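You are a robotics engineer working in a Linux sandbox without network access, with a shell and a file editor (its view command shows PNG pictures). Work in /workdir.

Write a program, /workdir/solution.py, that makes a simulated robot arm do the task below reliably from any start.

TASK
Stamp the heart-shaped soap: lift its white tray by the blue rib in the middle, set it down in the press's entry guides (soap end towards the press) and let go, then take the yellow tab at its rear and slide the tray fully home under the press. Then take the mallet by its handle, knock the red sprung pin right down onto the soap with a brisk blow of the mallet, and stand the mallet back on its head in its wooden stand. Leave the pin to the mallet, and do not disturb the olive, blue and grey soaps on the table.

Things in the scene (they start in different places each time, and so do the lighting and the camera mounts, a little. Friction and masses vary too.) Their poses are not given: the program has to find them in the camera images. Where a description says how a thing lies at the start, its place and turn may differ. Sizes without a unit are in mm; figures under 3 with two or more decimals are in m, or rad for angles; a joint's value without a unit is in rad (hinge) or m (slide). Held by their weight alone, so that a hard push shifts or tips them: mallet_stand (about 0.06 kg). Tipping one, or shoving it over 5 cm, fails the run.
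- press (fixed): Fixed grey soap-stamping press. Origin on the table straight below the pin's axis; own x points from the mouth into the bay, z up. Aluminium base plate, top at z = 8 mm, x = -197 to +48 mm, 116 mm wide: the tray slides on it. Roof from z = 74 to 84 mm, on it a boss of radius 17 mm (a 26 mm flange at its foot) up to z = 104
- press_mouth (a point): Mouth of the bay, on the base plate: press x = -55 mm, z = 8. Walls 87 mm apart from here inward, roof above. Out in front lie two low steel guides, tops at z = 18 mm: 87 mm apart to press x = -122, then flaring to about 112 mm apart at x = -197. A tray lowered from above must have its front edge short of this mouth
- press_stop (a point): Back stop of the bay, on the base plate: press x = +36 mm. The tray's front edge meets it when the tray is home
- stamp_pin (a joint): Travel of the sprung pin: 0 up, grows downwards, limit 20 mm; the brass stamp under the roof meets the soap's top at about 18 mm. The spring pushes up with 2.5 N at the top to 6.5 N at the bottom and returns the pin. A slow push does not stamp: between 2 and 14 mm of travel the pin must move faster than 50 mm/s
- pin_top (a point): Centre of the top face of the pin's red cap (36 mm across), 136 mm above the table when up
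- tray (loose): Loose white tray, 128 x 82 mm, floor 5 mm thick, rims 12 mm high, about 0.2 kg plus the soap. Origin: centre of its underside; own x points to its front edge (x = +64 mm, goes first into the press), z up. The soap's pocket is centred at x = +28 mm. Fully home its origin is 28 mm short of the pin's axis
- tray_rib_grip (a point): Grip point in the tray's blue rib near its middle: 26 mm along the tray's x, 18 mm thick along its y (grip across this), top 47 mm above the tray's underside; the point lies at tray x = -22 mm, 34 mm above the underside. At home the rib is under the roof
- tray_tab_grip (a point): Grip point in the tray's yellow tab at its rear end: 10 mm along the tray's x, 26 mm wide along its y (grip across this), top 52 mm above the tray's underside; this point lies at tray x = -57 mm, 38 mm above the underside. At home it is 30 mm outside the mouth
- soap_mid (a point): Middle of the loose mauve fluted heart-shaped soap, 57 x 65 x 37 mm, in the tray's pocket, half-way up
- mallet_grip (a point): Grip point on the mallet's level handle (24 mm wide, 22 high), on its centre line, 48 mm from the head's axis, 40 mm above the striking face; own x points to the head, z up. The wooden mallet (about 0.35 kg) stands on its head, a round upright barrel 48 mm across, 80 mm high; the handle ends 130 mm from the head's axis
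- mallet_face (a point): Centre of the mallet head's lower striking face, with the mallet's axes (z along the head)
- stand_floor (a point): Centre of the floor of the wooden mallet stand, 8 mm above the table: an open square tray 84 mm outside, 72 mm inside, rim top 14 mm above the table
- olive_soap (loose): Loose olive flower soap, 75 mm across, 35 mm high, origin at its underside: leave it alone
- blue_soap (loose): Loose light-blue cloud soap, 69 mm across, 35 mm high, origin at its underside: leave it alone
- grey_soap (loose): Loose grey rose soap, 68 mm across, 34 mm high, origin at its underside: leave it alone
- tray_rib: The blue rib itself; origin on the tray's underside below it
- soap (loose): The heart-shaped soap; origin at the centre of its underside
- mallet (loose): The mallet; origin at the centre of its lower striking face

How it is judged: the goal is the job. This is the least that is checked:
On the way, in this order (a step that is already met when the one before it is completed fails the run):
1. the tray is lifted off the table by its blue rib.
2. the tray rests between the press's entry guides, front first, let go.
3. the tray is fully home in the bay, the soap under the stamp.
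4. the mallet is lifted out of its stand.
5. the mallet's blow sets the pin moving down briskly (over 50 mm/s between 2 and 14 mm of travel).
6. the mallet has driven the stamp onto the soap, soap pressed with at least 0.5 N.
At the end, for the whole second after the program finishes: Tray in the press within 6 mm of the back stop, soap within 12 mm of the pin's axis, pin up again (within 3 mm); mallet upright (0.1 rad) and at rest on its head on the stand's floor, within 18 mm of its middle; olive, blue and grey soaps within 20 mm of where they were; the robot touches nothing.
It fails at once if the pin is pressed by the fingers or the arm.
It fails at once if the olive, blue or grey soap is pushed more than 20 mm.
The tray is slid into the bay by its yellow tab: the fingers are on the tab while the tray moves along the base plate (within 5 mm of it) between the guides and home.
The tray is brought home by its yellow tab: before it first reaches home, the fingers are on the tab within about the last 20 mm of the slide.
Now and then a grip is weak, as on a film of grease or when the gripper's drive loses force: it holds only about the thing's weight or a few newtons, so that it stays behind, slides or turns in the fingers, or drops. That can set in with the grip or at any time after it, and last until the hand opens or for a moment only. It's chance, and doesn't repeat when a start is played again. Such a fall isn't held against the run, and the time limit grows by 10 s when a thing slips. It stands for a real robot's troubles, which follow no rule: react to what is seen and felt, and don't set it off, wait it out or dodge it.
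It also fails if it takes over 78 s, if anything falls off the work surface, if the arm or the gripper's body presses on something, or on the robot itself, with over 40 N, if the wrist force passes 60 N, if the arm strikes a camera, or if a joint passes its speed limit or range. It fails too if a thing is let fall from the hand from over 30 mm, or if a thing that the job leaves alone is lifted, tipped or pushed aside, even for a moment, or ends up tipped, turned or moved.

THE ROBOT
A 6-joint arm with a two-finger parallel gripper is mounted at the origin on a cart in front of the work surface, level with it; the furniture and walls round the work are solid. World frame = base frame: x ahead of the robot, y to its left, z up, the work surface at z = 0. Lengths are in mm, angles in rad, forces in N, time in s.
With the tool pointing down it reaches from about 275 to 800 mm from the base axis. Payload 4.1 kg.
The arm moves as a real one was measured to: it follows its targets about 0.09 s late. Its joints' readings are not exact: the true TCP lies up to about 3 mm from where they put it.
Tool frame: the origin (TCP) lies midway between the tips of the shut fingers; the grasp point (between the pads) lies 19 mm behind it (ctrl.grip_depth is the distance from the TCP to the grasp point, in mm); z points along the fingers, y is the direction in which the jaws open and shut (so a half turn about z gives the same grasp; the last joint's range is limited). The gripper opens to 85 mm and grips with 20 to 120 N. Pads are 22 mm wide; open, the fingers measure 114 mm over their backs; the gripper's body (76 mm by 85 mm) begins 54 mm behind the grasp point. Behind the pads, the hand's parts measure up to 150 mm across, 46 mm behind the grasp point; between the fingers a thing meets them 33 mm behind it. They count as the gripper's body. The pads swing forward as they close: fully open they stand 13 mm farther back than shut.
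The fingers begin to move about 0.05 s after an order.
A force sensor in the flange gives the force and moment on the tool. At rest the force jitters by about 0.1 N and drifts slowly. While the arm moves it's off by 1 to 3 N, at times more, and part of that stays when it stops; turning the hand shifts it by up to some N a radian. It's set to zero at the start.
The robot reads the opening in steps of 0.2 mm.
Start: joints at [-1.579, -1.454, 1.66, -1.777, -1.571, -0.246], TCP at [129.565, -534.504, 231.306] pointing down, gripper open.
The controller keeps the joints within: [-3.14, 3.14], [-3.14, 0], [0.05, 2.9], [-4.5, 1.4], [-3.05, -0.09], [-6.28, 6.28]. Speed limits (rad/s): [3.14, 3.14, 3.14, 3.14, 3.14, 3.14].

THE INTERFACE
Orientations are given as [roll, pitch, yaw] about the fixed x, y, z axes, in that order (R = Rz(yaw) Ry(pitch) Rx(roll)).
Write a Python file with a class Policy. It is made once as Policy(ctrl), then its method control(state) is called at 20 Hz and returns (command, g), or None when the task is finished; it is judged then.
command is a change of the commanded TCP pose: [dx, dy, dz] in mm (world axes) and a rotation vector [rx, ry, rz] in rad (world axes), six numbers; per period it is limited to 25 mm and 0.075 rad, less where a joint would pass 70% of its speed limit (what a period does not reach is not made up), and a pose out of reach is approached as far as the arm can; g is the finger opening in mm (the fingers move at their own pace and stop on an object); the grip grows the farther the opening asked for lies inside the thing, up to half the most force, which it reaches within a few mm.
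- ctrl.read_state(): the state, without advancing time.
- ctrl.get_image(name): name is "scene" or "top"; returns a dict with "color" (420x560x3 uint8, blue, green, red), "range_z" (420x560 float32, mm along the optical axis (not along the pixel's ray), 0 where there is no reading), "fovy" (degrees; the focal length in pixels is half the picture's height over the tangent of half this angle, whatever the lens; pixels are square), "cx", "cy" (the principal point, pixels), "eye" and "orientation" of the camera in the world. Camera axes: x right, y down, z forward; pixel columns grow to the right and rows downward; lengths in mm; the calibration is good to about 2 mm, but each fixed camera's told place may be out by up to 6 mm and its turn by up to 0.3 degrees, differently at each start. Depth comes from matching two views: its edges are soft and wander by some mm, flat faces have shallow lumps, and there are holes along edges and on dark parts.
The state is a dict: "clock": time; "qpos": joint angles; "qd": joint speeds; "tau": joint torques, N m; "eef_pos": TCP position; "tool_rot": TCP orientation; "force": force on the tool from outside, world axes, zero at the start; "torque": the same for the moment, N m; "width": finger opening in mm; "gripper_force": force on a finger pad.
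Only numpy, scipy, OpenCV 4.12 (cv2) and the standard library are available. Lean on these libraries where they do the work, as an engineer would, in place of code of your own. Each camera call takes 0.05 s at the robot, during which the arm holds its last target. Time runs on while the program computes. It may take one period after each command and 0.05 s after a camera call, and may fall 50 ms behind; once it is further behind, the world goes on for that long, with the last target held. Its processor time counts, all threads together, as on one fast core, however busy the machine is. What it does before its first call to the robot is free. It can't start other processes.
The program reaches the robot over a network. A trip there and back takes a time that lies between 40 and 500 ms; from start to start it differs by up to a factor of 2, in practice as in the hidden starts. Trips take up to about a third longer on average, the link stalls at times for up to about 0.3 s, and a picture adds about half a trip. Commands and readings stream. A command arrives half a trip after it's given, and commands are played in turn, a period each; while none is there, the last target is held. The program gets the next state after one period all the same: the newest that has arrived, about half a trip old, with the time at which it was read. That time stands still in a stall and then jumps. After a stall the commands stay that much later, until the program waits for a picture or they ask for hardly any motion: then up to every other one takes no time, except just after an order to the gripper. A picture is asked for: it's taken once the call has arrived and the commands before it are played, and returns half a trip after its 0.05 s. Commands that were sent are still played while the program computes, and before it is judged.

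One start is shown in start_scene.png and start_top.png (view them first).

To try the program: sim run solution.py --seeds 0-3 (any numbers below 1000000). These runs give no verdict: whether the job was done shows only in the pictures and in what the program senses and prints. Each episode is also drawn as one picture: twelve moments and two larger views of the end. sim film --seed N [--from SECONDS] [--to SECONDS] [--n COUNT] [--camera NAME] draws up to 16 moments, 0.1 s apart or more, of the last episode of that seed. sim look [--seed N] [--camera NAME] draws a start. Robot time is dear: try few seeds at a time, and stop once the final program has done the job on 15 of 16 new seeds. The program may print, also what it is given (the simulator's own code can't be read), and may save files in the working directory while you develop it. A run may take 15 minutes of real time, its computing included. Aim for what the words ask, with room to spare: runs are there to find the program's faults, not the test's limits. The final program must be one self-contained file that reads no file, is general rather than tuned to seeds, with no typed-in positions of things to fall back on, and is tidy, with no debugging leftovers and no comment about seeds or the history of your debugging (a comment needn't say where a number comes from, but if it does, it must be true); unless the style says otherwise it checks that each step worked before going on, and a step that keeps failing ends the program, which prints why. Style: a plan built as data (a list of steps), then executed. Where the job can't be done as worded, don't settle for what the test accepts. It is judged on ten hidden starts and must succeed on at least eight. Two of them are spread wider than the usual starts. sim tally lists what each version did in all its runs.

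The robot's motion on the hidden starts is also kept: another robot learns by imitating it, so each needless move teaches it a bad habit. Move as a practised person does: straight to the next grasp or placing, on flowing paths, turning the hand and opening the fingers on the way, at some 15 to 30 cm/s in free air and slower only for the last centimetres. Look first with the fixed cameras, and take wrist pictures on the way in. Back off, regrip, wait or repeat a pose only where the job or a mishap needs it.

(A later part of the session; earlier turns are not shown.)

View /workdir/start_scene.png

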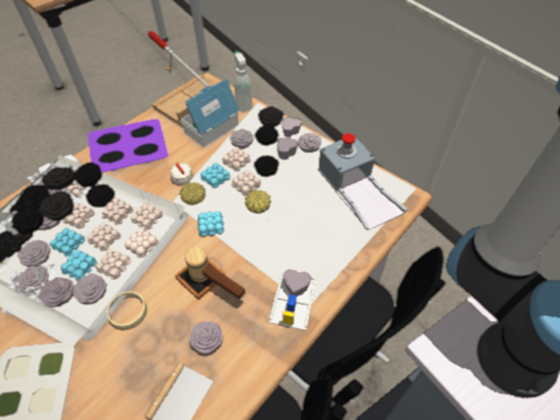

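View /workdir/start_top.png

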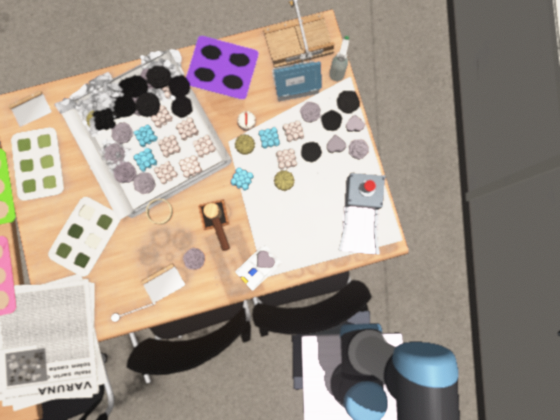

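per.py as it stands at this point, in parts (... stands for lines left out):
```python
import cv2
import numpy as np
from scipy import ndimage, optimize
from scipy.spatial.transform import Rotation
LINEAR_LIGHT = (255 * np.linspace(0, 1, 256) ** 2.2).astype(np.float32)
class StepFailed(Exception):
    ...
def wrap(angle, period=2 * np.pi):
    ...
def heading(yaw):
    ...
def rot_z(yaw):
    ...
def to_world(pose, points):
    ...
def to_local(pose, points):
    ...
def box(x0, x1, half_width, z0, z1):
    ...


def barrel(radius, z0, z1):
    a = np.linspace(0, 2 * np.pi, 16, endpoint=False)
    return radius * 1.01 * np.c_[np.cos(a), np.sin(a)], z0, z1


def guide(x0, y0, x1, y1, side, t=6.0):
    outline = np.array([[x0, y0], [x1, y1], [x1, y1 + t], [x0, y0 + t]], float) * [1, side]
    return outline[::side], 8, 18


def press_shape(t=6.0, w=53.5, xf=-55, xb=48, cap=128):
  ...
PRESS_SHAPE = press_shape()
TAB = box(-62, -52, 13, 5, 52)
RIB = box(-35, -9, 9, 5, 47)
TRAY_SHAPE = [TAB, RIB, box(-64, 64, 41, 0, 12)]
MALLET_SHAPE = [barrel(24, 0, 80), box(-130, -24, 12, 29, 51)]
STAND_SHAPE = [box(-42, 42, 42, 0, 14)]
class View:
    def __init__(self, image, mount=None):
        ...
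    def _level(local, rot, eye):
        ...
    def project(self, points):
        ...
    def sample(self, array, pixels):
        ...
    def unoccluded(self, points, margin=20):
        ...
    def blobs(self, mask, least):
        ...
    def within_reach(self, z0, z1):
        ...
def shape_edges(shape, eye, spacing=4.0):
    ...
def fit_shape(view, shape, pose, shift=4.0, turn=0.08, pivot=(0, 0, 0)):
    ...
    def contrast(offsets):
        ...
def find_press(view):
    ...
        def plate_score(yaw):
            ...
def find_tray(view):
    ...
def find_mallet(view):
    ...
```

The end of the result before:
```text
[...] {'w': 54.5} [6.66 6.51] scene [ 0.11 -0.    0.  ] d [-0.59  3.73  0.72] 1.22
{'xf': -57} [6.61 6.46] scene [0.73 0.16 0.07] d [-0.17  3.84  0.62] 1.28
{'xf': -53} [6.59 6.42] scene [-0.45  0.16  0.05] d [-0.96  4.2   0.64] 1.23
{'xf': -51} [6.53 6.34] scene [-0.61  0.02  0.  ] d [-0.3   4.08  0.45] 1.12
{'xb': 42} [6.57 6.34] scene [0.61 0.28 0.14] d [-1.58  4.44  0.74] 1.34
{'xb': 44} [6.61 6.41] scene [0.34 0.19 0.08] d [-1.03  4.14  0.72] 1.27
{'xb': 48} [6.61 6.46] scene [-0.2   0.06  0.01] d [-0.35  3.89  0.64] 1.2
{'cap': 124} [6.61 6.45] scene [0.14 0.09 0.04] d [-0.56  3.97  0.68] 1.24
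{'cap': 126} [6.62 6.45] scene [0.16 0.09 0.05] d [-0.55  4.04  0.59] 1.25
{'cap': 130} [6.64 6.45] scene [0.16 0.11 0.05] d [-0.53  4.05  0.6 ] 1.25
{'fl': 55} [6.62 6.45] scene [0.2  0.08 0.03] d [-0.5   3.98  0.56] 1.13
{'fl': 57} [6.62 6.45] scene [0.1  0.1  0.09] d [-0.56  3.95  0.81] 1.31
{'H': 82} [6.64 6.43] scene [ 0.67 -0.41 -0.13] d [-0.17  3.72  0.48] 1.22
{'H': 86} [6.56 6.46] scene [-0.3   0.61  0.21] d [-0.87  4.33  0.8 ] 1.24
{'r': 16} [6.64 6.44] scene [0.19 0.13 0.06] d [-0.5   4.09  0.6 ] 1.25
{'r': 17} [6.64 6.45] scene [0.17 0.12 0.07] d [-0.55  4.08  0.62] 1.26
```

```bash
cd /workdir; python3 - <<'E'
s=open('per.py').read()
a=s.index("def guide(");b=s.index("TAB = ")
s=s[:a]+'''def rails(x0, y0, x1, y1, thickness, z0, z1):
    """A prism with its inner face from (x0, y0) to (x1, y1), and its mirror image."""
    outline = np.array([[x0, y0], [x1, y1], [x1, y1 + thickness], [x0, y0 + thickness]], float)
    return [(outline, z0, z1), ((outline * [1, -1])[::-1], z0, z1)]


PRESS_SHAPE = [box(-55, 47, 53.2, 74, 84), barrel(18, 129, 136), box(-197, 48, 58, 0, 8),
               *rails(-54.7, 43.5, 46.7, 43.5, 10, 8, 83.7),
               *rails(-122, 43.5, -55, 43.5, 9, 8, 18), *rails(-197, 56, -122, 43.5, 9, 8, 18)]
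'''+s[b:]
open('per.py','w').write(s)
E
cat > mot.py <<'E'


PERIOD = 0.05
GRIP_DEPTH = 18.7
YAW_SCALE = 210.0
ACCELERATION = 900.0


def timed_path(start, legs):
    """Poses, a period apart, along legs of (pose, speed, blend), the corners rounded and at rest at both ends."""
    scale = np.array([1, 1, 1, YAW_SCALE])
    corners, speeds, blends = [start * scale], [], []
    for pose, speed, blend in legs:
        if np.linalg.norm(pose * scale - corners[-1]) > 0.01:
            corners.append(pose * scale), speeds.append(speed), blends.append(blend)
    if not speeds:
        return []
    lengths = np.linalg.norm(np.diff(corners, axis=0), axis=1)
    ways = np.diff(corners, axis=0) / lengths[:, None]
    trims = [0] + [min(b, lengths[k] * (0.9 if k == 0 else 0.5), lengths[k + 1] * (0.9 if k == len(speeds) - 2 else 0.5))
                   for k, b in enumerate(blends[:-1])] + [0]
    points, limits = [corners[0]], [0.0]
    for k, speed in enumerate(speeds):
        leave, arrive = corners[k] + trims[k] * ways[k], corners[k + 1] - trims[k + 1] * ways[k]
        n = int(np.ceil(np.linalg.norm(arrive - leave) - 1e-6))
        points += list(np.linspace(leave, arrive, 2 * n + 1)[1:])
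        limits += [speed] * 2 * n
        if trims[k + 1] > 0:
            t = np.linspace(0, 1, 2 * int(trims[k + 1]) + 3)[1:, None]
            onward = corners[k + 1] + trims[k + 1] * ways[k + 1]
            points += list((1 - t) ** 2 * arrive + 2 * t * (1 - t) * corners[k + 1] + t ** 2 * onward)
            limits += list(speed + t[:, 0] * (speeds[k + 1] - speed))
    points, limits = np.array(points), np.array(limits, float)
    steps = np.linalg.norm(np.diff(points, axis=0), axis=1)
    bend = np.linalg.norm(np.diff(np.diff(points, axis=0) / steps[:, None], axis=0), axis=1) / steps[1:]
    limits[1:-1] = np.minimum(limits[1:-1], np.sqrt(1.5 * ACCELERATION / (bend + 1e-9)))
    limits[-1] = 0
    travel = 2 * ACCELERATION * np.r_[0, np.cumsum(steps)]
    speed = np.sqrt(np.maximum(0, np.minimum(np.minimum.accumulate(limits ** 2 - travel) + travel,
                               np.minimum.accumulate((limits ** 2 + travel)[::-1])[::-1] - travel)))
    times = np.r_[0, np.cumsum(2 * steps / (speed[1:] + speed[:-1]))]
    ticks = np.linspace(0, times[-1], int(np.ceil(times[-1] / PERIOD)) + 1)[1:]
    return list(np.column_stack([np.interp(ticks, times, column) for column in points.T]) / scale)


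class Arm:
    def __init__(self, state):
        self.state = state
        self.target = np.r_[state["eef_pos"], state["tool_rot"][2]]
        self.opening = 85.0

    @property
    def pose(self):
        return np.r_[self.state["eef_pos"], self.target[3] + wrap(self.state["tool_rot"][2] - self.target[3])]

    def send(self, pose):
        change = pose - self.target
        self.target = np.array(pose)
        yield [*change[:3], 0.0, 0.0, change[3]], self.opening

    def hold(self, seconds):
        for _ in range(round(seconds / PERIOD)):
            yield from self.send(self.target)

    def move(self, legs):
        for pose in timed_path(self.target, legs):
            yield from self.send(pose)

    def settle(self):
        for _ in range(30):
            if np.linalg.norm(self.pose[:3] - self.target[:3]) < 0.7:
                break
            yield from self.send(self.target)
E
cat > pol0.py <<'E'


def up(p, dz): return p + [0, 0, dz, 0]
class Policy:
    def __init__(self, ctrl):
        self.ctrl = ctrl; self.run = None; self.name=''
    def control(self, state):
        if self.run is None:
            self.arm = Arm(state); self.run = self.execute()
        self.arm.state = state
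        return next(self.run, None)
    def execute(self):
        arm=self.arm
        vs=[View(self.ctrl.get_image(n)) for n in ('scene','top')]
        T=[find_tray(v)[0] for v in vs]; M=[find_mallet(v)[0] for v in vs]; P=find_press(vs[0])[0]
        d=(T[1]-T[0])[:3]/2; print('offset',d)
        T=T[0]+np.r_[d,0]; P=P+np.r_[d,0]; M=M[1]-np.r_[d,0]
        self.name='rib'
        yaw=arm.target[3]+wrap(T[3]-arm.target[3]-1,np.pi)+1
        g=np.r_[to_world(T,[-22,0,36-GRIP_DEPTH]),yaw]
        arm.opening=48
        yield from arm.move([(np.r_[420,-200,220,(yaw+arm.target[3])/2],280,200),(up(g,120),280,60),(up(g,30),200,5),(g,80,0)])
        self.name='close';arm.opening=0
        yield from arm.hold(1.0)
        self.ctrl.get_image('scene')
        self.name='carry'
        h=np.r_[to_world(P,[-100-86,0,g[2]+24]),yaw+wrap(P[3]-T[3])]
        yield from arm.move([(up(g,115),250,30),(up(h,90),250,30),(h,150,0)])
        self.name='hover'
        yield from arm.hold(.2)
        self.ctrl.get_image('scene');self.ctrl.get_image('top')
        yield from arm.hold(.3)
        self.name='lower'
        f0=arm.state['force'].copy()
        while arm.state['force'][2]-f0[2]<12 and arm.target[2]>g[2]+2:
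            yield from arm.send(up(arm.target,-.3))
        yield from arm.hold(.5)
        self.name='probe'
        yield from arm.move([(up(arm.target,3.5),30,0)]); yield from arm.hold(.5)
        if arm.target[2]<g[2]+14:
          c=arm.target.copy(); n=np.r_[heading(P[3]+np.pi/2),0]
          for s in(1,-1):
            f0=arm.state['force'].copy()
            while abs((arm.state['force']-f0)@n[:3])<8: yield from arm.send(arm.target+s*.15*n)
            yield from arm.move([(c,30,0)]); yield from arm.hold(.5)
          yield from arm.move([(up(c,-3),30,0)])
        else: return
        self.name='release';arm.opening=48
        yield from arm.hold(.4)
        b=np.r_[heading(P[3]),0]
        yield from arm.move([(up(arm.target-35*b,3),150,0)])
        self.name='tab';arm.opening=0
        yield from arm.hold(.8)
        self.name='slide'
        yield from arm.move([(arm.target+120*b,100,0)]);yield from arm.hold(.5)
        f0=arm.state['force'].copy()
        for i in range(100):
            if (f0-arm.state['force'])@b[:3]>12: break
            yield from arm.send(arm.target+.3*b)
        yield from arm.hold(.3)
        arm.opening=48
        yield from arm.hold(.4)
        self.name='tomallet'
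        m=np.r_[to_world(M,[-48,0,40-GRIP_DEPTH]),arm.target[3]+wrap(M[3]-arm.target[3],np.pi)]
        yield from arm.move([(up(arm.target-10*b,90),250,30),(up(m,90),250,30),(m,120,0)])
        self.name='closem';arm.opening=0
        yield from arm.hold(1)
        self.ctrl.get_image('scene');self.ctrl.get_image('top')
        self.name='carrym'
        s=np.r_[P[:3]+[0,0,136]+m[:3]-M[:3],m[3]]
        yield from arm.move([(up(m,150),250,60),(up(s,39),250,0)])
        yield from arm.hold(.5)
        self.ctrl.get_image('scene');self.ctrl.get_image('top')
        yield from arm.hold(.3)
        self.name='blow'
        for dz in(6,12,18,23): yield from arm.send(up(arm.target,-dz))
        yield from arm.hold(.5)
        self.name='back'
        yield from arm.move([(up(s,39),250,20),(up(m,150),250,60),(up(m,15),200,3),(m,30,0)])
        yield from arm.hold(.4)
        arm.opening=48
        yield from arm.hold(.4)
        yield from arm.move([(up(m,90),250,0)])
        yield from arm.hold(.4)
E
cat > devtail.py <<'E'


import pickle, os, time
class _Ctrl:
    def __init__(s,c,log,pol): s.c=c; s.log=log; s.pol=pol; s.grip_depth=c.grip_depth
    def read_state(s): return s.c.read_state()
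    def get_image(s,n):
        im=s.c.get_image(n); s.log['im'].append((getattr(s.pol,'name',''),n,len(s.log['t']),im)); return im
_Base=Policy
class Policy(_Base):
    def __init__(s,c):
        s.log={'im':[],'t':[]}; super().__init__(_Ctrl(c,s.log,s))
    def control(s,st):
        try: r=super().control(st)
        except BaseException: s.save(); raise
        s.log['t'].append((s.name,st,s.arm.target.copy(),s.arm.opening))
        if r is None or len(s.log['t'])%200==0: s.save()
        if r is None: print('LOG',s.fn)
        return r
    def save(s):
        if not hasattr(s,'fn'): s.fn='/workdir/logs/l%03d_%d.pkl'%(len(os.listdir('/workdir/logs')),os.getpid())
        pickle.dump(s.log,open(s.fn,'wb'))
E
mkdir -p logs; cat per.py mot.py pol0.py devtail.py > dev.py; sim run dev.py --seeds 0-1
```

```text
seed 0: stopped at 27.52 s: the force at the wrist passed 60 N (27.52 s, 0.48 s of it while the program computed)
  peaks (forces smoothed over 0.04 s; joint_speed as a share of its limit): {'wrist_N': 60.57, 'joint_speed': 0.3}
  printed:
    offset [4.04021646 1.55863885 0.        ]
seed 1: ran (40.25 s, 0.46 s of it while the program computed)
  peaks (forces smoothed over 0.04 s; joint_speed as a share of its limit): {'wrist_N': 34.35, 'joint_speed': 0.41}
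  printed:
    offset [-2.88311179  1.72572452  0.        ]
    LOG /workdir/logs/l001_1232.pkl
seed 0 drawn, picture: /workdir/pics/film_16_0.png
seed 1 drawn, picture: /workdir/pics/film_16_1.png
2 run
```

View /workdir/pics/film_16_1.png

```bash
cd /workdir; ls logs; cat > show.py <<'E'
import pickle,sys,glob,numpy as np
np.set_printoptions(precision=2,suppress=True,linewidth=220,floatmode='fixed')
def L(k): return pickle.load(open(glob.glob('/workdir/logs/l%03d*'%k)[0],'rb'))
if __name__=='__main__':
  l=L(int(sys.argv[1])); every=int(sys.argv[2]); names=sys.argv[3:]
  for i,(n,s,t,o) in enumerate(l['t']):
    if i%every==0 and (not names or any(x in n for x in names)): print(i,n[:12],'%.2f'%s['clock'],t,'e',s['eef_pos']-t[:3],'F',s['force'],'M',s['torque'],'w %.0f %.1f %.0f'%(o,s['width'],s['gripper_force']))
E
python3 show.py 1 4
```

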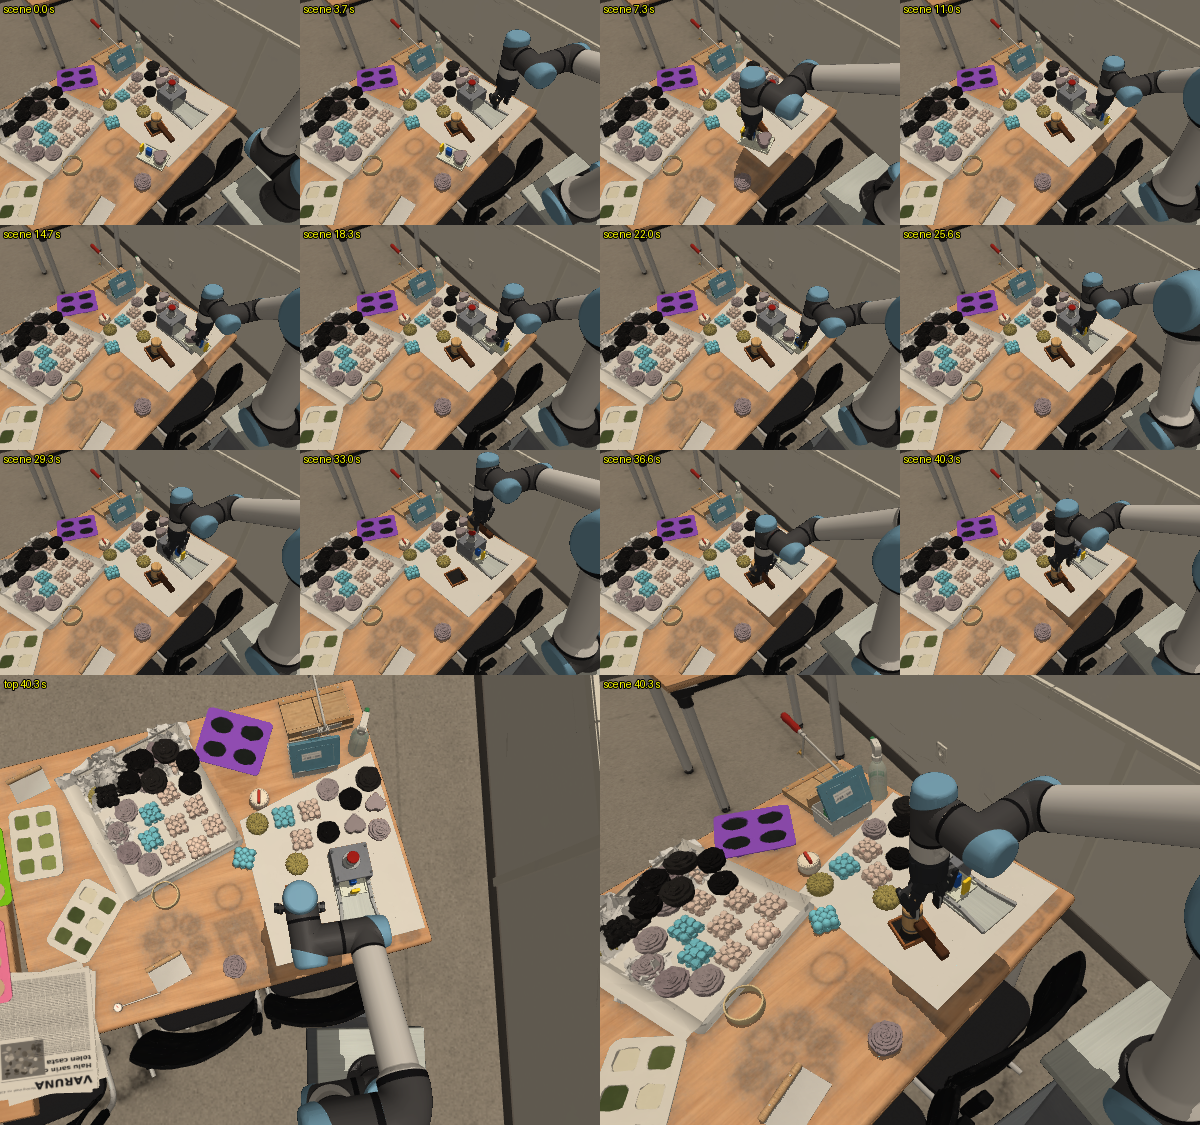

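```text
l000_1233.pkl
l001_1232.pkl
0 rib 0.00 [ 130.24 -533.73  231.27   -1.33] e [-0.67 -0.77  0.03] F [0.00 0.00 0.00] M [0.01 0.01 0.00] w 48 85.3 0
4 rib 0.87 [ 146.26 -515.29  230.65   -1.28] e [-14.86 -17.04   0.46] F [-0.85 -0.44 -0.15] M [-0.08  0.09 -0.01] w 48 73.3 0
8 rib 1.07 [ 178.66 -477.96  229.39   -1.18] e [-27.73 -32.00   0.99] F [-0.83  0.39  0.20] M [-0.08  0.07  0.00] w 48 48.1 0
12 rib 1.27 [ 212.14 -439.40  228.08   -1.08] e [-29.79 -34.53   1.21] F [0.51 0.76 0.40] M [ 0.01 -0.01  0.00] w 48 47.9 0
16 rib 1.47 [ 245.63 -400.83  226.78   -0.97] e [-29.78 -34.51   1.21] F [ 1.29  1.37 -0.76] M [0.01 0.01 0.01] w 48 47.9 0
20 rib 1.68 [ 279.11 -362.27  225.48   -0.87] e [-32.28 -37.37   1.29] F [-0.07  1.22 -0.13] M [-0.05  0.03  0.04] w 48 47.9 0
24 rib 1.88 [ 312.32 -323.48  224.10   -0.76] e [-32.30 -37.98   1.38] F [1.57 2.09 0.97] M [ 0.01 -0.00  0.03] w 48 47.9 0
28 rib 2.07 [ 342.42 -282.35  221.87   -0.66] e [-30.63 -41.87   2.29] F [ 0.92  1.46 -0.52] M [ 0.00 -0.02  0.02] w 48 47.9 0
32 rib 2.27 [ 368.26 -238.50  218.55   -0.56] e [-25.16 -42.87   3.24] F [2.27 2.33 0.81] M [ 0.01 -0.03  0.03] w 48 47.9 0
36 rib 2.48 [ 389.43 -192.21  214.12   -0.45] e [-20.58 -45.26   4.34] F [ 1.81  2.51 -0.50] M [ 0.01 -0.03  0.06] w 48 47.9 0
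40 rib 2.67 [ 405.62 -143.87  208.61   -0.35] e [-15.72 -47.23   5.39] F [2.33 2.91 0.47] M [ 0.01 -0.04  0.05] w 48 47.9 0
44 rib 2.87 [416.75 -93.98 202.08  -0.25] e [-11.34 -50.78   6.63] F [1.84 3.90 0.16] M [ 0.02 -0.04  0.06] w 48 47.9 0
48 rib 3.08 [422.91 -43.05 194.63  -0.16] e [ -5.91 -49.75   7.28] F [ 1.21  3.22 -0.30] M [ 0.00 -0.03  0.06] w 48 47.9 0
52 rib 3.27 [424.81   8.42 186.45  -0.07] e [ -1.74 -50.28   8.00] F [ 2.32  4.31 -0.42] M [ 0.02 -0.01  0.08] w 48 47.9 0
56 rib 3.48 [426.00  59.95 178.16   0.03] e [ -0.94 -50.35   8.13] F [2.24 4.86 0.24] M [ 0.01 -0.02  0.09] w 48 47.9 0
60 rib 3.67 [427.18 111.49 169.86   0.12] e [ -0.98 -50.36   8.15] F [ 0.71  4.67 -1.03] M [0.03 0.00 0.08] w 48 47.9 0
64 rib 3.88 [428.37 163.02 161.57   0.21] e [ -0.98 -50.38   8.16] F [ 0.75  5.41 -0.67] M [0.04 0.00 0.09] w 48 47.9 0
68 rib 4.08 [429.56 214.56 153.27   0.30] e [ -0.97 -50.39   8.19] F [ 0.90  6.18 -0.55] M [ 0.03 -0.00  0.10] w 48 47.9 0
72 rib 4.28 [430.75 266.10 144.98   0.39] e [ -0.98 -50.39   8.19] F [ 1.56  5.77 -0.01] M [ 0.04 -0.02  0.10] w 48 47.9 0
76 rib 4.47 [431.69 306.86 122.59   0.46] e [ -0.72 -39.71  22.15] F [0.41 5.66 0.60] M [0.05 0.00 0.08] w 48 47.9 0
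80 rib 4.67 [431.85 313.78  81.97   0.47] e [ 0.08 -7.31 39.33] F [0.64 6.70 0.41] M [ 0.20 -0.01  0.12] w 48 47.9 0
84 rib 4.88 [431.85 313.78  46.21   0.47] e [ 0.05  0.04 34.80] F [0.82 6.20 0.68] M [0.06 0.00 0.11] w 48 47.9 0
88 rib 5.08 [431.85 313.78  29.62   0.47] e [-0.19 -0.07 16.73] F [-0.20  6.24 -0.84] M [0.04 0.00 0.12] w 48 47.9 0
92 rib 5.27 [431.85 313.78  17.30   0.47] e [ 0.00 -0.00 12.58] F [ 0.36  6.82 -0.14] M [ 0.05 -0.01  0.12] w 48 47.9 0
96 close 5.47 [431.85 313.78  17.30   0.47] e [-0.16 -0.07  0.34] F [-0.04  5.85 -0.33] M [0.03 0.01 0.07] w 0 44.4 0
100 close 5.67 [431.85 313.78  17.30   0.47] e [0.24 0.02 0.22] F [1.26 6.70 0.36] M [ 0.19 -0.20  0.08] w 0 17.2 60
104 close 5.88 [431.85 313.78  17.30   0.47] e [0.19 0.03 0.18] F [0.64 5.71 2.36] M [ 0.02 -0.14  0.10] w 0 17.2 60
108 close 6.08 [431.85 313.78  17.30   0.47] e [0.19 0.06 0.19] F [0.66 5.90 2.55] M [ 0.02 -0.14  0.09] w 0 17.2 60
112 close 6.28 [431.85 313.78  17.30   0.47] e [0.20 0.04 0.19] F [0.76 5.86 2.68] M [ 0.04 -0.16  0.10] w 0 17.2 60
116 carry 6.62 [431.85 313.78  34.87   0.47] e [ -0.24  -0.12 -16.69] F [ 0.05  6.04 -4.07] M [ 0.07 -0.08  0.10] w 0 17.2 60
120 carry 6.81 [431.85 313.78  81.37   0.47] e [ -0.43  -0.19 -42.24] F [ 0.72  7.01 -5.35] M [ 0.08 -0.08  0.10] w 0 17.2 60
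124 carry 7.02 [432.10 310.81 123.95   0.50] e [ -0.26   2.96 -35.57] F [ 0.50  5.61 -3.58] M [ 0.08 -0.07  0.09] w 0 17.2 60
128 carry 7.21 [433.62 292.71 132.23   0.67] e [-1.19 16.62 -6.69] F [-0.62  6.84 -1.75] M [ 0.22 -0.03  0.08] w 0 17.2 60
132 carry 7.41 [435.46 270.88 132.15   0.89] e [-1.70 19.49 -0.09] F [-1.02  6.40 -2.55] M [ 0.09 -0.05  0.11] w 0 17.2 60
136 carry 7.62 [437.29 249.05 132.08   1.10] e [-1.71 18.55 -0.16] F [-1.76  7.20 -3.91] M [ 0.08 -0.03  0.10] w 0 17.2 60
140 carry 7.82 [439.13 227.22 132.01   1.31] e [-1.70 18.57 -0.15] F [-2.84  7.28 -1.81] M [ 0.10 -0.02  0.10] w 0 17.2 60
144 carry 8.01 [440.96 205.39 131.93   1.52] e [-1.78 19.46 -0.14] F [-3.06  7.77 -2.77] M [ 0.11 -0.00  0.09] w 0 17.2 60
148 carry 8.21 [442.80 183.55 131.86   1.73] e [-1.78 19.49 -0.15] F [-3.52  8.02 -3.98] M [0.12 0.01 0.10] w 0 17.2 60
152 carry 8.42 [444.63 161.72 131.79   1.94] e [-1.71 18.59 -0.14] F [-4.02  6.84 -2.61] M [0.09 0.03 0.08] w 0 17.2 60
156 carry 8.62 [446.47 139.89 131.71   2.15] e [-1.72 18.59 -0.15] F [-4.83  6.85 -3.87] M [0.11 0.05 0.07] w 0 17.2 60
160 carry 8.82 [448.30 118.06 131.64   2.36] e [-1.68 18.60 -0.11] F [-5.23  4.59 -2.81] M [0.08 0.06 0.06] w 0 17.2 60
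164 carry 9.02 [450.14  96.23 131.56   2.57] e [-1.72 18.61 -0.16] F [-5.66  3.64 -3.81] M [0.08 0.06 0.06] w 0 17.2 60
168 carry 9.22 [451.98  74.40 131.49   2.78] e [-1.72 18.61 -0.15] F [-5.57  4.29 -2.54] M [0.07 0.07 0.04] w 0 17.2 60
172 carry 9.42 [453.81  52.56 131.42   2.99] e [-1.73 18.62 -0.16] F [-5.88  3.49 -3.45] M [0.04 0.10 0.01] w 0 17.2 60
176 carry 9.62 [455.65  30.74 131.31   3.20] e [-1.73 18.63 -0.14] F [-5.97  2.80 -2.48] M [0.03 0.09 0.00] w 0 17.2 60
180 carry 9.82 [456.65  18.76 110.74   3.32] e [-0.81  9.38 18.85] F [-4.56  1.26 -1.15] M [-0.06  0.07 -0.02] w 0 17.2 60
184 carry 10.02 [456.69  18.37  80.66   3.32] e [-0.06  0.33 25.30] F [-5.10  1.58 -3.10] M [-0.06  0.10  0.00] w 0 17.2 60
188 carry 10.21 [456.69  18.37  51.18   3.32] e [-0.14  0.02 26.08] F [-4.78  0.60 -2.74] M [-0.01  0.07 -0.00] w 0 17.2 60
192 hover 10.41 [456.69  18.37  41.30   3.32] e [-0.34  0.08  7.69] F [-4.94  0.93 -3.93] M [-0.00  0.11  0.01] w 0 17.2 60
196 hover 10.62 [456.69  18.37  41.30   3.32] e [-0.33  0.05 -0.26] F [-4.52  1.95 -3.05] M [ 0.01  0.08 -0.01] w 0 17.2 60
200 hover 11.04 [456.69  18.37  41.30   3.32] e [-0.22  0.04 -0.21] F [-4.81  1.41 -3.09] M [ 0.02  0.10 -0.02] w 0 17.2 60
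204 lower 11.24 [456.69  18.37  40.40   3.32] e [-0.21  0.06  0.66] F [-4.82  1.76 -3.15] M [0.01 0.08 0.00] w 0 17.2 60
208 lower 11.44 [456.69  18.37  39.20   3.32] e [-0.22  0.05  0.81] F [-4.59  1.01 -2.91] M [ 0.00  0.08 -0.02] w 0 17.2 60
212 lower 11.64 [456.69  18.37  38.00   3.32] e [-0.23  0.06  0.81] F [-4.48  1.14 -2.94] M [-0.00  0.11  0.00] w 0 17.2 60
216 lower 11.83 [456.69  18.37  36.80   3.32] e [-0.22  0.04  0.87] F [-4.98  0.87 -2.97] M [ 0.01  0.09 -0.01] w 0 17.2 60
220 lower 12.04 [456.69  18.37  35.60   3.32] e [-0.23  0.05  0.82] F [-4.42  0.55 -2.94] M [0.00 0.08 0.00] w 0 17.2 60
224 lower 12.23 [456.69  18.37  34.40   3.32] e [-0.23  0.05  0.86] F [-5.14  1.10 -2.78] M [-0.02  0.09 -0.00] w 0 17.2 60
228 lower 12.44 [456.69  18.37  33.20   3.32] e [-0.22  0.04  0.82] F [-5.00  0.67 -2.19] M [ 0.01  0.11 -0.00] w 0 17.2 60
232 lower 12.63 [456.69  18.37  32.00   3.32] e [-0.23  0.05  0.87] F [-5.34  1.41 -1.69] M [0.00 0.11 0.01] w 0 17.2 60
236 lower 12.84 [456.69  18.37  30.80   3.32] e [-0.22  0.04  0.82] F [-5.13  1.52 -2.36] M [-0.00  0.10 -0.02] w 0 17.2 60
240 lower 13.04 [456.69  18.37  29.60   3.32] e [-0.23  0.05  0.82] F [-5.16  1.19 -2.18] M [-0.01  0.10 -0.01] w 0 17.2 60
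244 lower 13.23 [456.69  18.37  28.40   3.32] e [-0.23  0.04  0.87] F [-5.29  1.14 -2.28] M [-0.00  0.11 -0.01] w 0 17.2 60
248 lower 13.44 [456.69  18.37  27.20   3.32] e [-0.24  0.07  0.81] F [-5.12  1.16 -2.40] M [ 0.01  0.11 -0.01] w 0 17.2 60
252 lower 13.64 [456.69  18.37  26.00   3.32] e [-0.22  0.05  0.82] F [-4.86  1.31 -2.65] M [ 0.01  0.08 -0.01] w 0 17.2 60
256 lower 13.84 [456.69  18.37  24.80   3.32] e [-0.13  0.05  0.91] F [-5.55  1.37 -0.08] M [ 0.12  0.08 -0.00] w 0 17.2 60
260 lower 14.04 [456.69  18.37  24.20   3.32] e [ 0.53 -0.06  1.02] F [-10.19   2.13  19.33] M [0.60 1.18 0.04] w 0 17.2 63
264 lower 14.23 [456.69  18.37  24.20   3.32] e [ 0.79 -0.12  1.00] F [-11.01   2.41  22.14] M [0.66 1.43 0.05] w 0 17.2 63
268 lower 14.44 [456.69  18.37  24.20   3.32] e [ 0.79 -0.12  1.01] F [-11.26   2.35  21.71] M [0.65 1.43 0.05] w 0 17.2 63
272 probe 14.63 [456.69  18.37  27.70   3.32] e [ 0.67 -0.06 -2.33] F [-3.25  1.87  2.79] M [ 0.38 -0.56 -0.06] w 0 17.2 61
276 probe 14.84 [456.69  18.37  27.70   3.32] e [-0.17  0.03 -0.26] F [-4.86  1.53 -2.68] M [ 0.01  0.08 -0.01] w 0 17.2 60
280 probe 15.04 [456.69  18.37  27.70   3.32] e [-0.24  0.06 -0.21] F [-4.88  1.54 -2.99] M [-0.01  0.09 -0.01] w 0 17.2 60
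284 probe 15.24 [456.63  18.66  27.70   3.32] e [-0.18 -0.25 -0.20] F [-4.91  1.71 -2.99] M [ 0.01  0.07 -0.01] w 0 17.2 60
288 probe 15.43 [456.52  19.25  27.70   3.32] e [-0.14 -0.47 -0.21] F [-4.89  1.29 -2.63] M [ 0.00  0.08 -0.01] w 0 17.2 60
292 probe 15.64 [456.42  19.84  27.70   3.32] e [-0.12 -0.46 -0.20] F [-5.28  1.12 -3.28] M [ 0.02  0.09 -0.03] w 0 17.2 60
296 probe 15.84 [456.31  20.43  27.70   3.32] e [-0.12 -0.59 -0.21] F [-5.38  0.90 -3.41] M [-0.05  0.08 -0.01] w 0 17.2 60
300 probe 16.04 [456.20  21.02  27.70   3.32] e [-0.08 -0.86 -0.16] F [-6.08 -1.76 -3.39] M [-0.81  0.16 -0.19] w 0 17.2 60
304 probe 16.24 [456.09  21.61  27.70   3.32] e [-0.06 -1.14 -0.12] F [-6.23 -4.51 -2.76] M [-1.58  0.19 -0.33] w 0 17.2 60
308 probe 16.44 [456.13  21.38  27.70   3.32] e [-0.18 -0.60 -0.09] F [-6.23 -7.39 -2.99] M [-2.35  0.25 -0.48] w 0 17.2 60
312 probe 16.64 [456.69  18.37  27.70   3.32] e [-0.68  2.25 -0.07] F [-4.41 -4.69 -3.97] M [-1.74 -0.13 -0.44] w 0 17.2 60
316 probe 16.84 [456.69  18.37  27.70   3.32] e [-0.22  0.14 -0.19] F [-5.54  0.88 -3.14] M [-0.02  0.08 -0.01] w 0 17.2 60
320 probe 17.04 [456.69  18.37  27.70   3.32] e [-0.24  0.05 -0.22] F [-5.76  0.83 -3.16] M [-0.01  0.10  0.01] w 0 17.2 60
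324 probe 17.23 [456.77  17.92  27.70   3.32] e [-0.32  0.49 -0.21] F [-5.53  1.07 -2.75] M [ 0.03  0.09 -0.02] w 0 17.2 60
328 probe 17.44 [456.88  17.33  27.70   3.32] e [-0.30  0.55 -0.19] F [-5.40  1.08 -3.05] M [-0.01  0.09 -0.01] w 0 17.2 60
332 probe 17.64 [456.98  16.74  27.70   3.32] e [-0.31  0.55 -0.19] F [-5.37  1.30 -3.26] M [-0.00  0.09 -0.00] w 0 17.2 60
336 probe 17.83 [457.09  16.15  27.70   3.32] e [-0.34  0.58 -0.22] F [-5.47  1.89 -2.92] M [ 0.00  0.09 -0.02] w 0 17.2 60
340 probe 18.04 [457.20  15.56  27.70   3.32] e [-0.32  0.55 -0.21] F [-5.57  1.75 -3.07] M [ 0.00  0.09 -0.01] w 0 17.2 60
344 probe 18.24 [457.31  14.97  27.70   3.32] e [-0.30  0.56 -0.20] F [-5.26  1.38 -2.63] M [ 0.01  0.11 -0.02] w 0 17.2 60
348 probe 18.44 [457.42  14.38  27.70   3.32] e [-0.31  0.57 -0.20] F [-5.60  1.58 -2.40] M [0.06 0.11 0.01] w 0 17.2 60
352 probe 18.64 [457.53  13.79  27.70   3.32] e [-0.40  0.79 -0.26] F [-6.12  3.81 -2.05] M [0.73 0.32 0.16] w 0 17.2 60
356 probe 18.84 [457.64  13.20  27.70   3.32] e [-0.48  1.05 -0.30] F [-7.11  6.34 -1.83] M [1.42 0.53 0.33] w 0 17.2 61
360 probe 19.04 [457.74  12.61  27.70   3.32] e [-0.58  1.31 -0.37] F [-7.76  8.05 -1.48] M [2.08 0.73 0.49] w 0 17.2 61
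364 probe 19.23 [457.10  16.10  27.70   3.32] e [ 0.07 -2.41 -0.42] F [-8.09  9.38 -1.30] M [2.49 0.81 0.59] w 0 17.2 62
368 probe 19.43 [456.69  18.37  27.70   3.32] e [ 0.08 -1.61 -0.22] F [-4.93  0.90 -3.16] M [ 0.01  0.09 -0.00] w 0 17.2 60
372 probe 19.64 [456.69  18.37  27.70   3.32] e [-0.22  0.06 -0.20] F [-4.95  0.15 -2.99] M [-0.01  0.08  0.00] w 0 17.2 60
376 probe 19.84 [456.69  18.37  27.70   3.32] e [-0.23  0.05 -0.20] F [-5.10  0.29 -3.06] M [-0.01  0.10 -0.01] w 0 17.2 60
380 release 20.04 [456.69  18.37  24.70   3.32] e [-0.16  0.04  2.17] F [-5.46  0.46 -2.63] M [-0.00  0.08  0.00] w 48 17.2 60
384 release 20.24 [456.69  18.37  24.70   3.32] e [-0.02  0.01  0.03] F [-5.39  0.82 -0.13] M [ 0.01  0.02 -0.01] w 48 31.6 0
388 release 20.44 [455.80  18.20  24.78   3.32] e [ 0.89  0.14 -0.07] F [-5.16  1.04 -0.01] M [ 0.02  0.03 -0.00] w 48 47.9 0
392 release 20.64 [436.20  14.60  26.49   3.32] e [17.53  3.19 -1.54] F [-4.46  0.94  0.26] M [ 0.02 -0.08  0.01] w 48 47.9 0
396 release 20.83 [422.26  12.03  27.70   3.32] e [11.47  2.12 -1.03] F [-5.58  0.68 -0.02] M [-0.00  0.09 -0.02] w 48 47.9 0
400 tab 21.03 [422.26  12.03  27.70   3.32] e [0.32 0.03 0.08] F [-4.96  1.39 -0.05] M [ 0.00  0.04 -0.03] w 0 42.2 0
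404 tab 21.24 [422.26  12.03  27.70   3.32] e [ 0.14 -0.03  0.18] F [-4.81  1.16  4.36] M [0.13 0.27 0.00] w 0 25.0 59
408 tab 21.44 [422.26  12.03  27.70   3.32] e [ 0.14 -0.04  0.18] F [-5.38  1.26  4.23] M [0.13 0.29 0.01] w 0 25.0 59
412 tab 21.63 [422.26  12.03  27.70   3.32] e [ 0.16 -0.03  0.19] F [-4.94  1.14  4.57] M [ 0.11  0.30 -0.01] w 0 25.0 59
416 slide 21.84 [435.90  14.54  27.70   3.32] e [-12.54  -2.34   0.14] F [-7.92  0.95  6.57] M [-0.01  0.78 -0.01] w 0 25.0 59
420 slide 22.04 [455.01  18.06  27.70   3.32] e [-16.22  -3.07   0.16] F [-6.53  0.88  4.04] M [0.06 0.53 0.01] w 0 25.0 59
424 slide 22.24 [474.11  21.57  27.70   3.32] e [-16.18  -3.07   0.20] F [-6.42  0.92  5.38] M [0.06 0.60 0.01] w 0 25.0 59
428 slide 22.44 [493.21  25.09  27.70   3.32] e [-16.17  -3.07   0.22] F [-6.95  0.55  5.48] M [0.07 0.61 0.01] w 0 25.0 59
432 slide 22.64 [512.32  28.60  27.70   3.32] e [-16.15  -3.07   0.26] F [-7.80  0.40  6.00] M [ 0.06  0.62 -0.00] w 0 25.0 59
436 slide 22.84 [531.42  32.11  27.70   3.32] e [-16.16  -3.06   0.26] F [-7.12  1.36  6.06] M [ 0.06  0.66 -0.00] w 0 25.0 59
440 slide 23.03 [540.28  33.75  27.70   3.32] e [-6.84 -1.35  0.30] F [-7.08  1.57  5.50] M [ 0.09  0.54 -0.00] w 0 25.0 59
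444 slide 23.24 [540.28  33.75  27.70   3.32] e [ 0.18 -0.09  0.37] F [-7.48  0.60  7.82] M [0.03 0.78 0.00] w 0 25.0 59
448 slide 23.44 [540.28  33.75  27.70   3.32] e [ 0.19 -0.09  0.40] F [-7.33  0.57  6.82] M [ 0.00  0.72 -0.00] w 0 25.0 59
452 slide 23.64 [541.17  33.91  27.70   3.32] e [-0.68 -0.24  0.38] F [-7.72  0.67  7.35] M [0.02 0.78 0.00] w 0 25.0 59
456 slide 23.84 [542.35  34.13  27.70   3.32] e [-0.82 -0.26  0.40] F [-7.28  0.33  7.19] M [0.01 0.75 0.02] w 0 25.0 59
460 slide 24.04 [543.53  34.34  27.70   3.32] e [-0.83 -0.26  0.39] F [-7.49  0.94  6.93] M [0.02 0.76 0.01] w 0 25.0 59
464 slide 24.24 [544.71  34.56  27.70   3.32] e [-0.82 -0.26  0.40] F [-7.93  0.63  7.36] M [ 0.02  0.76 -0.00] w 0 25.0 59
468 slide 24.44 [545.89  34.78  27.70   3.32] e [-0.81 -0.25  0.40] F [-8.08  0.98  6.98] M [ 0.03  0.77 -0.00] w 0 25.0 59
472 slide 24.64 [547.07  34.99  27.70   3.32] e [-0.82 -0.24  0.39] F [-7.54  0.97  6.78] M [ 0.02  0.77 -0.02] w 0 25.0 59
476 slide 24.84 [548.25  35.21  27.70   3.32] e [-0.81 -0.27  0.41] F [-8.02  0.81  7.58] M [ 0.02  0.77 -0.00] w 0 25.0 59
480 slide 25.04 [549.43  35.43  27.70   3.32] e [-0.81 -0.25  0.41] F [-7.64  0.77  7.49] M [0.03 0.78 0.00] w 0 25.0 59
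484 slide 25.24 [550.61  35.64  27.70   3.32] e [-0.80 -0.26  0.42] F [-7.48  1.03  7.65] M [0.03 0.79 0.00] w 0 25.0 59
488 slide 25.44 [551.79  35.86  27.70   3.32] e [-0.83 -0.24  0.40] F [-7.73  0.99  7.66] M [0.02 0.77 0.00] w 0 25.0 59
492 slide 25.64 [552.97  36.08  27.70   3.32] e [-0.82 -0.26  0.41] F [-7.43  0.82  7.26] M [ 0.02  0.76 -0.01] w 0 25.0 59
496 slide 25.83 [554.15  36.30  27.70   3.32] e [-0.87 -0.26  0.39] F [-7.41  1.08  7.62] M [ 0.03  0.75 -0.00] w 0 25.0 59
500 slide 26.04 [555.33  36.51  27.70   3.32] e [-0.83 -0.27  0.40] F [-7.27  0.59  7.36] M [0.02 0.76 0.01] w 0 25.0 59
504 slide 26.24 [556.51  36.73  27.70   3.32] e [-0.81 -0.27  0.41] F [-7.36  0.91  6.88] M [ 0.03  0.78 -0.00] w 0 25.0 59
508 slide 26.44 [557.69  36.95  27.70   3.32] e [-0.80 -0.25  0.42] F [-7.62  0.61  7.01] M [ 0.02  0.77 -0.00] w 0 25.0 59
512 slide 26.64 [558.87  37.16  27.70   3.32] e [-0.80 -0.26  0.42] F [-7.71  0.58  7.29] M [ 0.04  0.78 -0.01] w 0 25.0 59
516 slide 26.84 [560.05  37.38  27.70   3.32] e [-0.82 -0.25  0.42] F [-8.04  0.45  7.49] M [0.03 0.78 0.02] w 0 25.0 59
520 slide 27.04 [561.23  37.60  27.70   3.32] e [-0.80 -0.26  0.43] F [-7.75  0.68  7.42] M [0.02 0.77 0.00] w 0 25.0 59
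524 slide 27.24 [562.41  37.82  27.70   3.32] e [-0.80 -0.25  0.43] F [-7.73  0.62  7.22] M [0.03 0.77 0.01] w 0 25.0 59
528 slide 27.44 [563.59  38.03  27.70   3.32] e [-0.89 -0.27  0.43] F [-12.99   0.62  11.50] M [-0.07  2.06 -0.00] w 0 25.0 59
532 slide 27.64 [563.89  38.09  27.70   3.32] e [-0.98 -0.26  0.38] F [-29.57  -1.44  23.24] M [-0.49  6.28 -0.03] w 0 25.0 61
536 slide 27.84 [563.89  38.09  27.70   3.32] e [-0.97 -0.26  0.40] F [-30.10  -1.64  23.17] M [-0.51  6.35 -0.02] w 48 25.0 61
540 slide 28.03 [563.89  38.09  27.70   3.32] e [-0.01 -0.01  0.16] F [-4.83  0.96  0.38] M [ 0.02  0.01 -0.01] w 48 38.3 0
544 tomallet 28.23 [563.77  38.07  28.79   3.32] e [ 0.10  0.03 -1.10] F [-4.76  0.97  0.03] M [ 0.01  0.03 -0.02] w 48 47.9 0
548 tomallet 28.43 [560.93  37.54  54.80   3.32] e [  2.56   0.45 -24.53] F [-5.63  0.40  0.10] M [0.01 0.03 0.01] w 48 47.9 0
552 tomallet 28.64 [555.13  38.54 101.56   3.32] e [  5.88  -0.91 -50.47] F [-5.01  0.19 -1.23] M [ 0.01 -0.00 -0.01] w 48 47.9 0
556 tomallet 28.84 [542.61  68.57 118.00   3.29] e [ 13.42 -30.21 -21.21] F [-4.78  0.58  1.10] M [-0.12 -0.02 -0.02] w 48 47.9 0
560 tomallet 29.03 [526.46 114.12 118.43   3.25] e [ 18.66 -51.51  -1.06] F [-4.17  0.19  1.07] M [-0.08 -0.00  0.00] w 48 47.9 0
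564 tomallet 29.24 [510.31 159.68 118.86   3.20] e [ 17.91 -50.13  -0.42] F [-5.98  2.05 -0.41] M [ 0.01  0.03 -0.00] w 48 47.9 0
568 tomallet 29.44 [496.41 198.87 112.49   3.16] e [ 15.66 -43.76   6.35] F [-5.33  1.78 -0.27] M [0.01 0.02 0.01] w 48 47.9 0
572 tomallet 29.64 [493.69 206.56  86.28   3.16] e [  4.23 -11.05  27.52] F [-5.09  2.48  1.37] M [0.16 0.08 0.00] w 48 47.9 0
576 tomallet 29.83 [493.69 206.56  62.65   3.16] e [ 0.02 -0.12 27.19] F [-5.28  2.08  0.22] M [0.05 0.03 0.00] w 48 47.9 0
580 tomallet 30.04 [493.69 206.56  39.02   3.16] e [ 0.04  0.02 26.04] F [-5.28  1.61  0.71] M [ 0.01  0.05 -0.01] w 48 47.9 0
584 closem 30.24 [493.69 206.56  29.30   3.16] e [ 0.02 -0.01 12.18] F [-5.19  2.63  0.20] M [ 0.03  0.03 -0.02] w 0 47.9 0
588 closem 30.44 [493.69 206.56  29.30   3.16] e [-0.18 -0.04  0.06] F [-4.30  2.45  0.11] M [ 0.03  0.03 -0.02] w 0 41.0 0
592 closem 30.64 [493.69 206.56  29.30   3.16] e [0.05 0.05 0.08] F [-4.91  2.61  1.43] M [0.09 0.05 0.01] w 0 23.1 59
596 closem 30.84 [493.69 206.56  29.30   3.16] e [0.06 0.05 0.09] F [-4.59  2.95  1.11] M [0.10 0.05 0.02] w 0 23.1 59
600 closem 31.03 [493.69 206.56  29.30   3.16] e [0.06 0.04 0.09] F [-4.73  2.70  1.27] M [0.10 0.03 0.03] w 0 23.1 59
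604 carrym 31.24 [493.69 206.56  30.41   3.16] e [ 0.05  0.06 -1.01] F [-4.95  2.72  1.43] M [0.13 0.07 0.03] w 0 23.1 59
608 carrym 31.68 [493.69 206.56  56.86   3.16] e [ -0.39  -0.08 -24.25] F [-4.75  2.21 -5.05] M [ 0.01 -0.03 -0.02] w 0 23.1 59
612 carrym 31.87 [493.69 206.56 105.94   3.16] e [ -0.47  -0.08 -44.15] F [-5.42  1.75 -4.16] M [ 0.01  0.16 -0.00] w 0 23.1 59
616 carrym 32.08 [497.52 200.48 154.38   3.16] e [ -3.88   5.97 -41.50] F [-6.33  1.84 -5.08] M [0.04 0.17 0.01] w 0 23.1 59
620 carrym 32.27 [518.12 167.83 182.61   3.16] e [-18.07  28.83 -22.74] F [-6.58  2.74 -2.29] M [0.23 0.28 0.00] w 0 23.1 59
624 carrym 32.48 [544.34 126.25 188.09   3.16] e [-22.26  35.57  -4.76] F [-6.05  2.29 -3.10] M [ 0.05  0.16 -0.02] w 0 23.1 59
628 carrym 32.67 [570.63  84.56 192.66   3.16] e [-22.53  35.61  -4.20] F [-5.59  1.83 -3.24] M [ 0.02  0.18 -0.01] w 0 23.1 59
632 carrym 32.88 [589.28  55.00 195.89   3.16] e [-15.17  23.93  -2.96] F [-5.38  1.29 -2.32] M [-0.11  0.09 -0.00] w 0 23.1 59
636 carrym 33.08 [591.62  51.28 196.30   3.16] e [-1.80  2.42 -0.70] F [-5.47  0.54 -3.52] M [-0.17  0.05 -0.02] w 0 23.1 59
640 carrym 33.27 [591.62  51.28 196.30   3.16] e [-0.23 -0.03 -0.45] F [-5.56  1.75 -3.80] M [ 0.02  0.15 -0.01] w 0 23.1 59
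644 carrym 33.48 [591.62  51.28 196.30   3.16] e [-0.23  0.03 -0.42] F [-5.69  1.47 -3.70] M [0.02 0.16 0.01] w 0 23.1 59
648 carrym 33.90 [591.62  51.28 196.30   3.16] e [-0.23  0.02 -0.42] F [-5.72  1.88 -3.49] M [-0.01  0.15 -0.00] w 0 23.1 59
652 blow 34.11 [591.62  51.28 178.30   3.16] e [-0.22  0.03 17.59] F [-5.91  1.92 -3.87] M [ 0.01  0.15 -0.00] w 0 23.1 59
656 blow 34.31 [591.62  51.28 137.30   3.16] e [ 0.78 -0.07 29.15] F [-6.40  1.13  0.36] M [0.02 0.13 0.01] w 0 23.1 59
660 blow 34.51 [591.62  51.28 137.30   3.16] e [ 1.01 -0.11  2.33] F [-13.70   1.90  29.06] M [0.18 1.40 0.03] w 0 23.1 64
664 blow 34.71 [591.62  51.28 137.30   3.16] e [ 1.07 -0.11  2.41] F [-13.39   1.55  27.08] M [0.17 1.27 0.01] w 0 23.1 64
668 back 34.90 [591.62  51.28 154.61   3.16] e [  0.99  -0.07 -14.48] F [-1.89  1.54  9.04] M [ 0.10 -1.27  0.01] w 0 23.1 62
672 back 35.10 [589.35  54.88 190.12   3.16] e [  2.12  -3.59 -31.09] F [-4.41  1.84 -2.31] M [ 0.02 -0.09 -0.01] w 0 23.1 60
676 back 35.31 [570.00  85.56 192.55   3.16] e [ 17.39 -27.47  -1.17] F [-3.97 -0.02 -1.95] M [-0.21 -0.00 -0.01] w 0 23.1 60
680 back 35.51 [543.96 126.86 188.03   3.16] e [ 22.05 -35.11   3.46] F [-4.52  0.58 -2.94] M [0.00 0.15 0.00] w 0 23.1 60
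684 back 35.70 [518.08 167.89 182.59   3.16] e [ 22.97 -36.53   4.60] F [-5.06  0.84 -1.92] M [0.01 0.17 0.00] w 0 23.1 60
688 back 35.91 [498.54 198.87 157.84   3.16] e [ 16.11 -25.40  22.01] F [-5.74  1.94 -1.43] M [0.10 0.20 0.01] w 0 23.1 60
692 back 36.11 [493.69 206.56 118.41   3.16] e [ 3.65 -5.71 33.34] F [-6.45  1.51 -3.32] M [0.19 0.27 0.02] w 0 23.1 60
696 back 36.31 [493.69 206.56  79.19   3.16] e [-0.14  0.00 33.10] F [-5.35  1.47 -3.83] M [0.05 0.19 0.00] w 0 23.1 60
700 back 36.51 [493.69 206.56  45.95   3.16] e [-0.18  0.00 27.10] F [-5.54  1.28 -3.79] M [0.01 0.17 0.02] w 0 23.1 60
704 back 36.70 [493.69 206.56  37.63   3.16] e [-0.60 -0.10  6.77] F [-5.42  1.41 -3.65] M [0.03 0.19 0.00] w 0 23.1 60
708 back 36.90 [493.69 206.56  31.74   3.16] e [-0.31 -0.05  4.90] F [-5.85  1.04 -3.15] M [0.01 0.18 0.01] w 0 23.1 60
712 back 37.11 [493.69 206.56  29.30   3.16] e [-0.31 -0.03  1.32] F [-8.33  1.80  3.99] M [-0.01  0.50 -0.01] w 0 23.1 60
716 back 37.31 [493.69 206.56  29.30   3.16] e [0.45 0.10 0.77] F [-10.38   0.86  12.91] M [-0.19  0.88 -0.03] w 0 23.1 62
720 back 37.50 [493.69 206.56  29.30   3.16] e [0.45 0.10 0.76] F [-10.37   0.87  12.79] M [-0.16  0.85 -0.03] w 48 23.1 62
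724 back 37.71 [493.69 206.56  29.30   3.16] e [-0.01  0.01  0.03] F [-5.52  1.74 -0.06] M [ 0.02  0.03 -0.01] w 48 45.1 0
728 back 37.91 [493.69 206.56  33.64   3.16] e [-0.01  0.00 -4.33] F [-5.09  1.76  0.08] M [ 0.02  0.02 -0.00] w 48 47.9 0
732 back 38.11 [493.69 206.56  68.17   3.16] e [ -0.28  -0.07 -30.96] F [-5.69  1.55 -1.46] M [ 0.02  0.03 -0.00] w 48 47.9 0
736 back 38.31 [493.69 206.56 109.55   3.16] e [  0.01   0.01 -34.25] F [-5.64  1.14 -0.57] M [0.01 0.01 0.00] w 48 47.9 0
740 back 38.50 [493.69 206.56 119.30   3.16] e [ 0.32  0.07 -7.80] F [-5.14  1.88  1.18] M [ 0.02  0.04 -0.01] w 48 47.9 0
744 back 38.70 [493.69 206.56 119.30   3.16] e [0.10 0.02 0.09] F [-5.17  2.02  0.47] M [ 0.01  0.04 -0.01] w 48 47.9 0
748 back 38.91 [493.69 206.56 119.30   3.16] e [-0.01  0.02 -0.00] F [-4.85  2.20  0.39] M [ 0.03  0.02 -0.02] w 48 47.9 0
```

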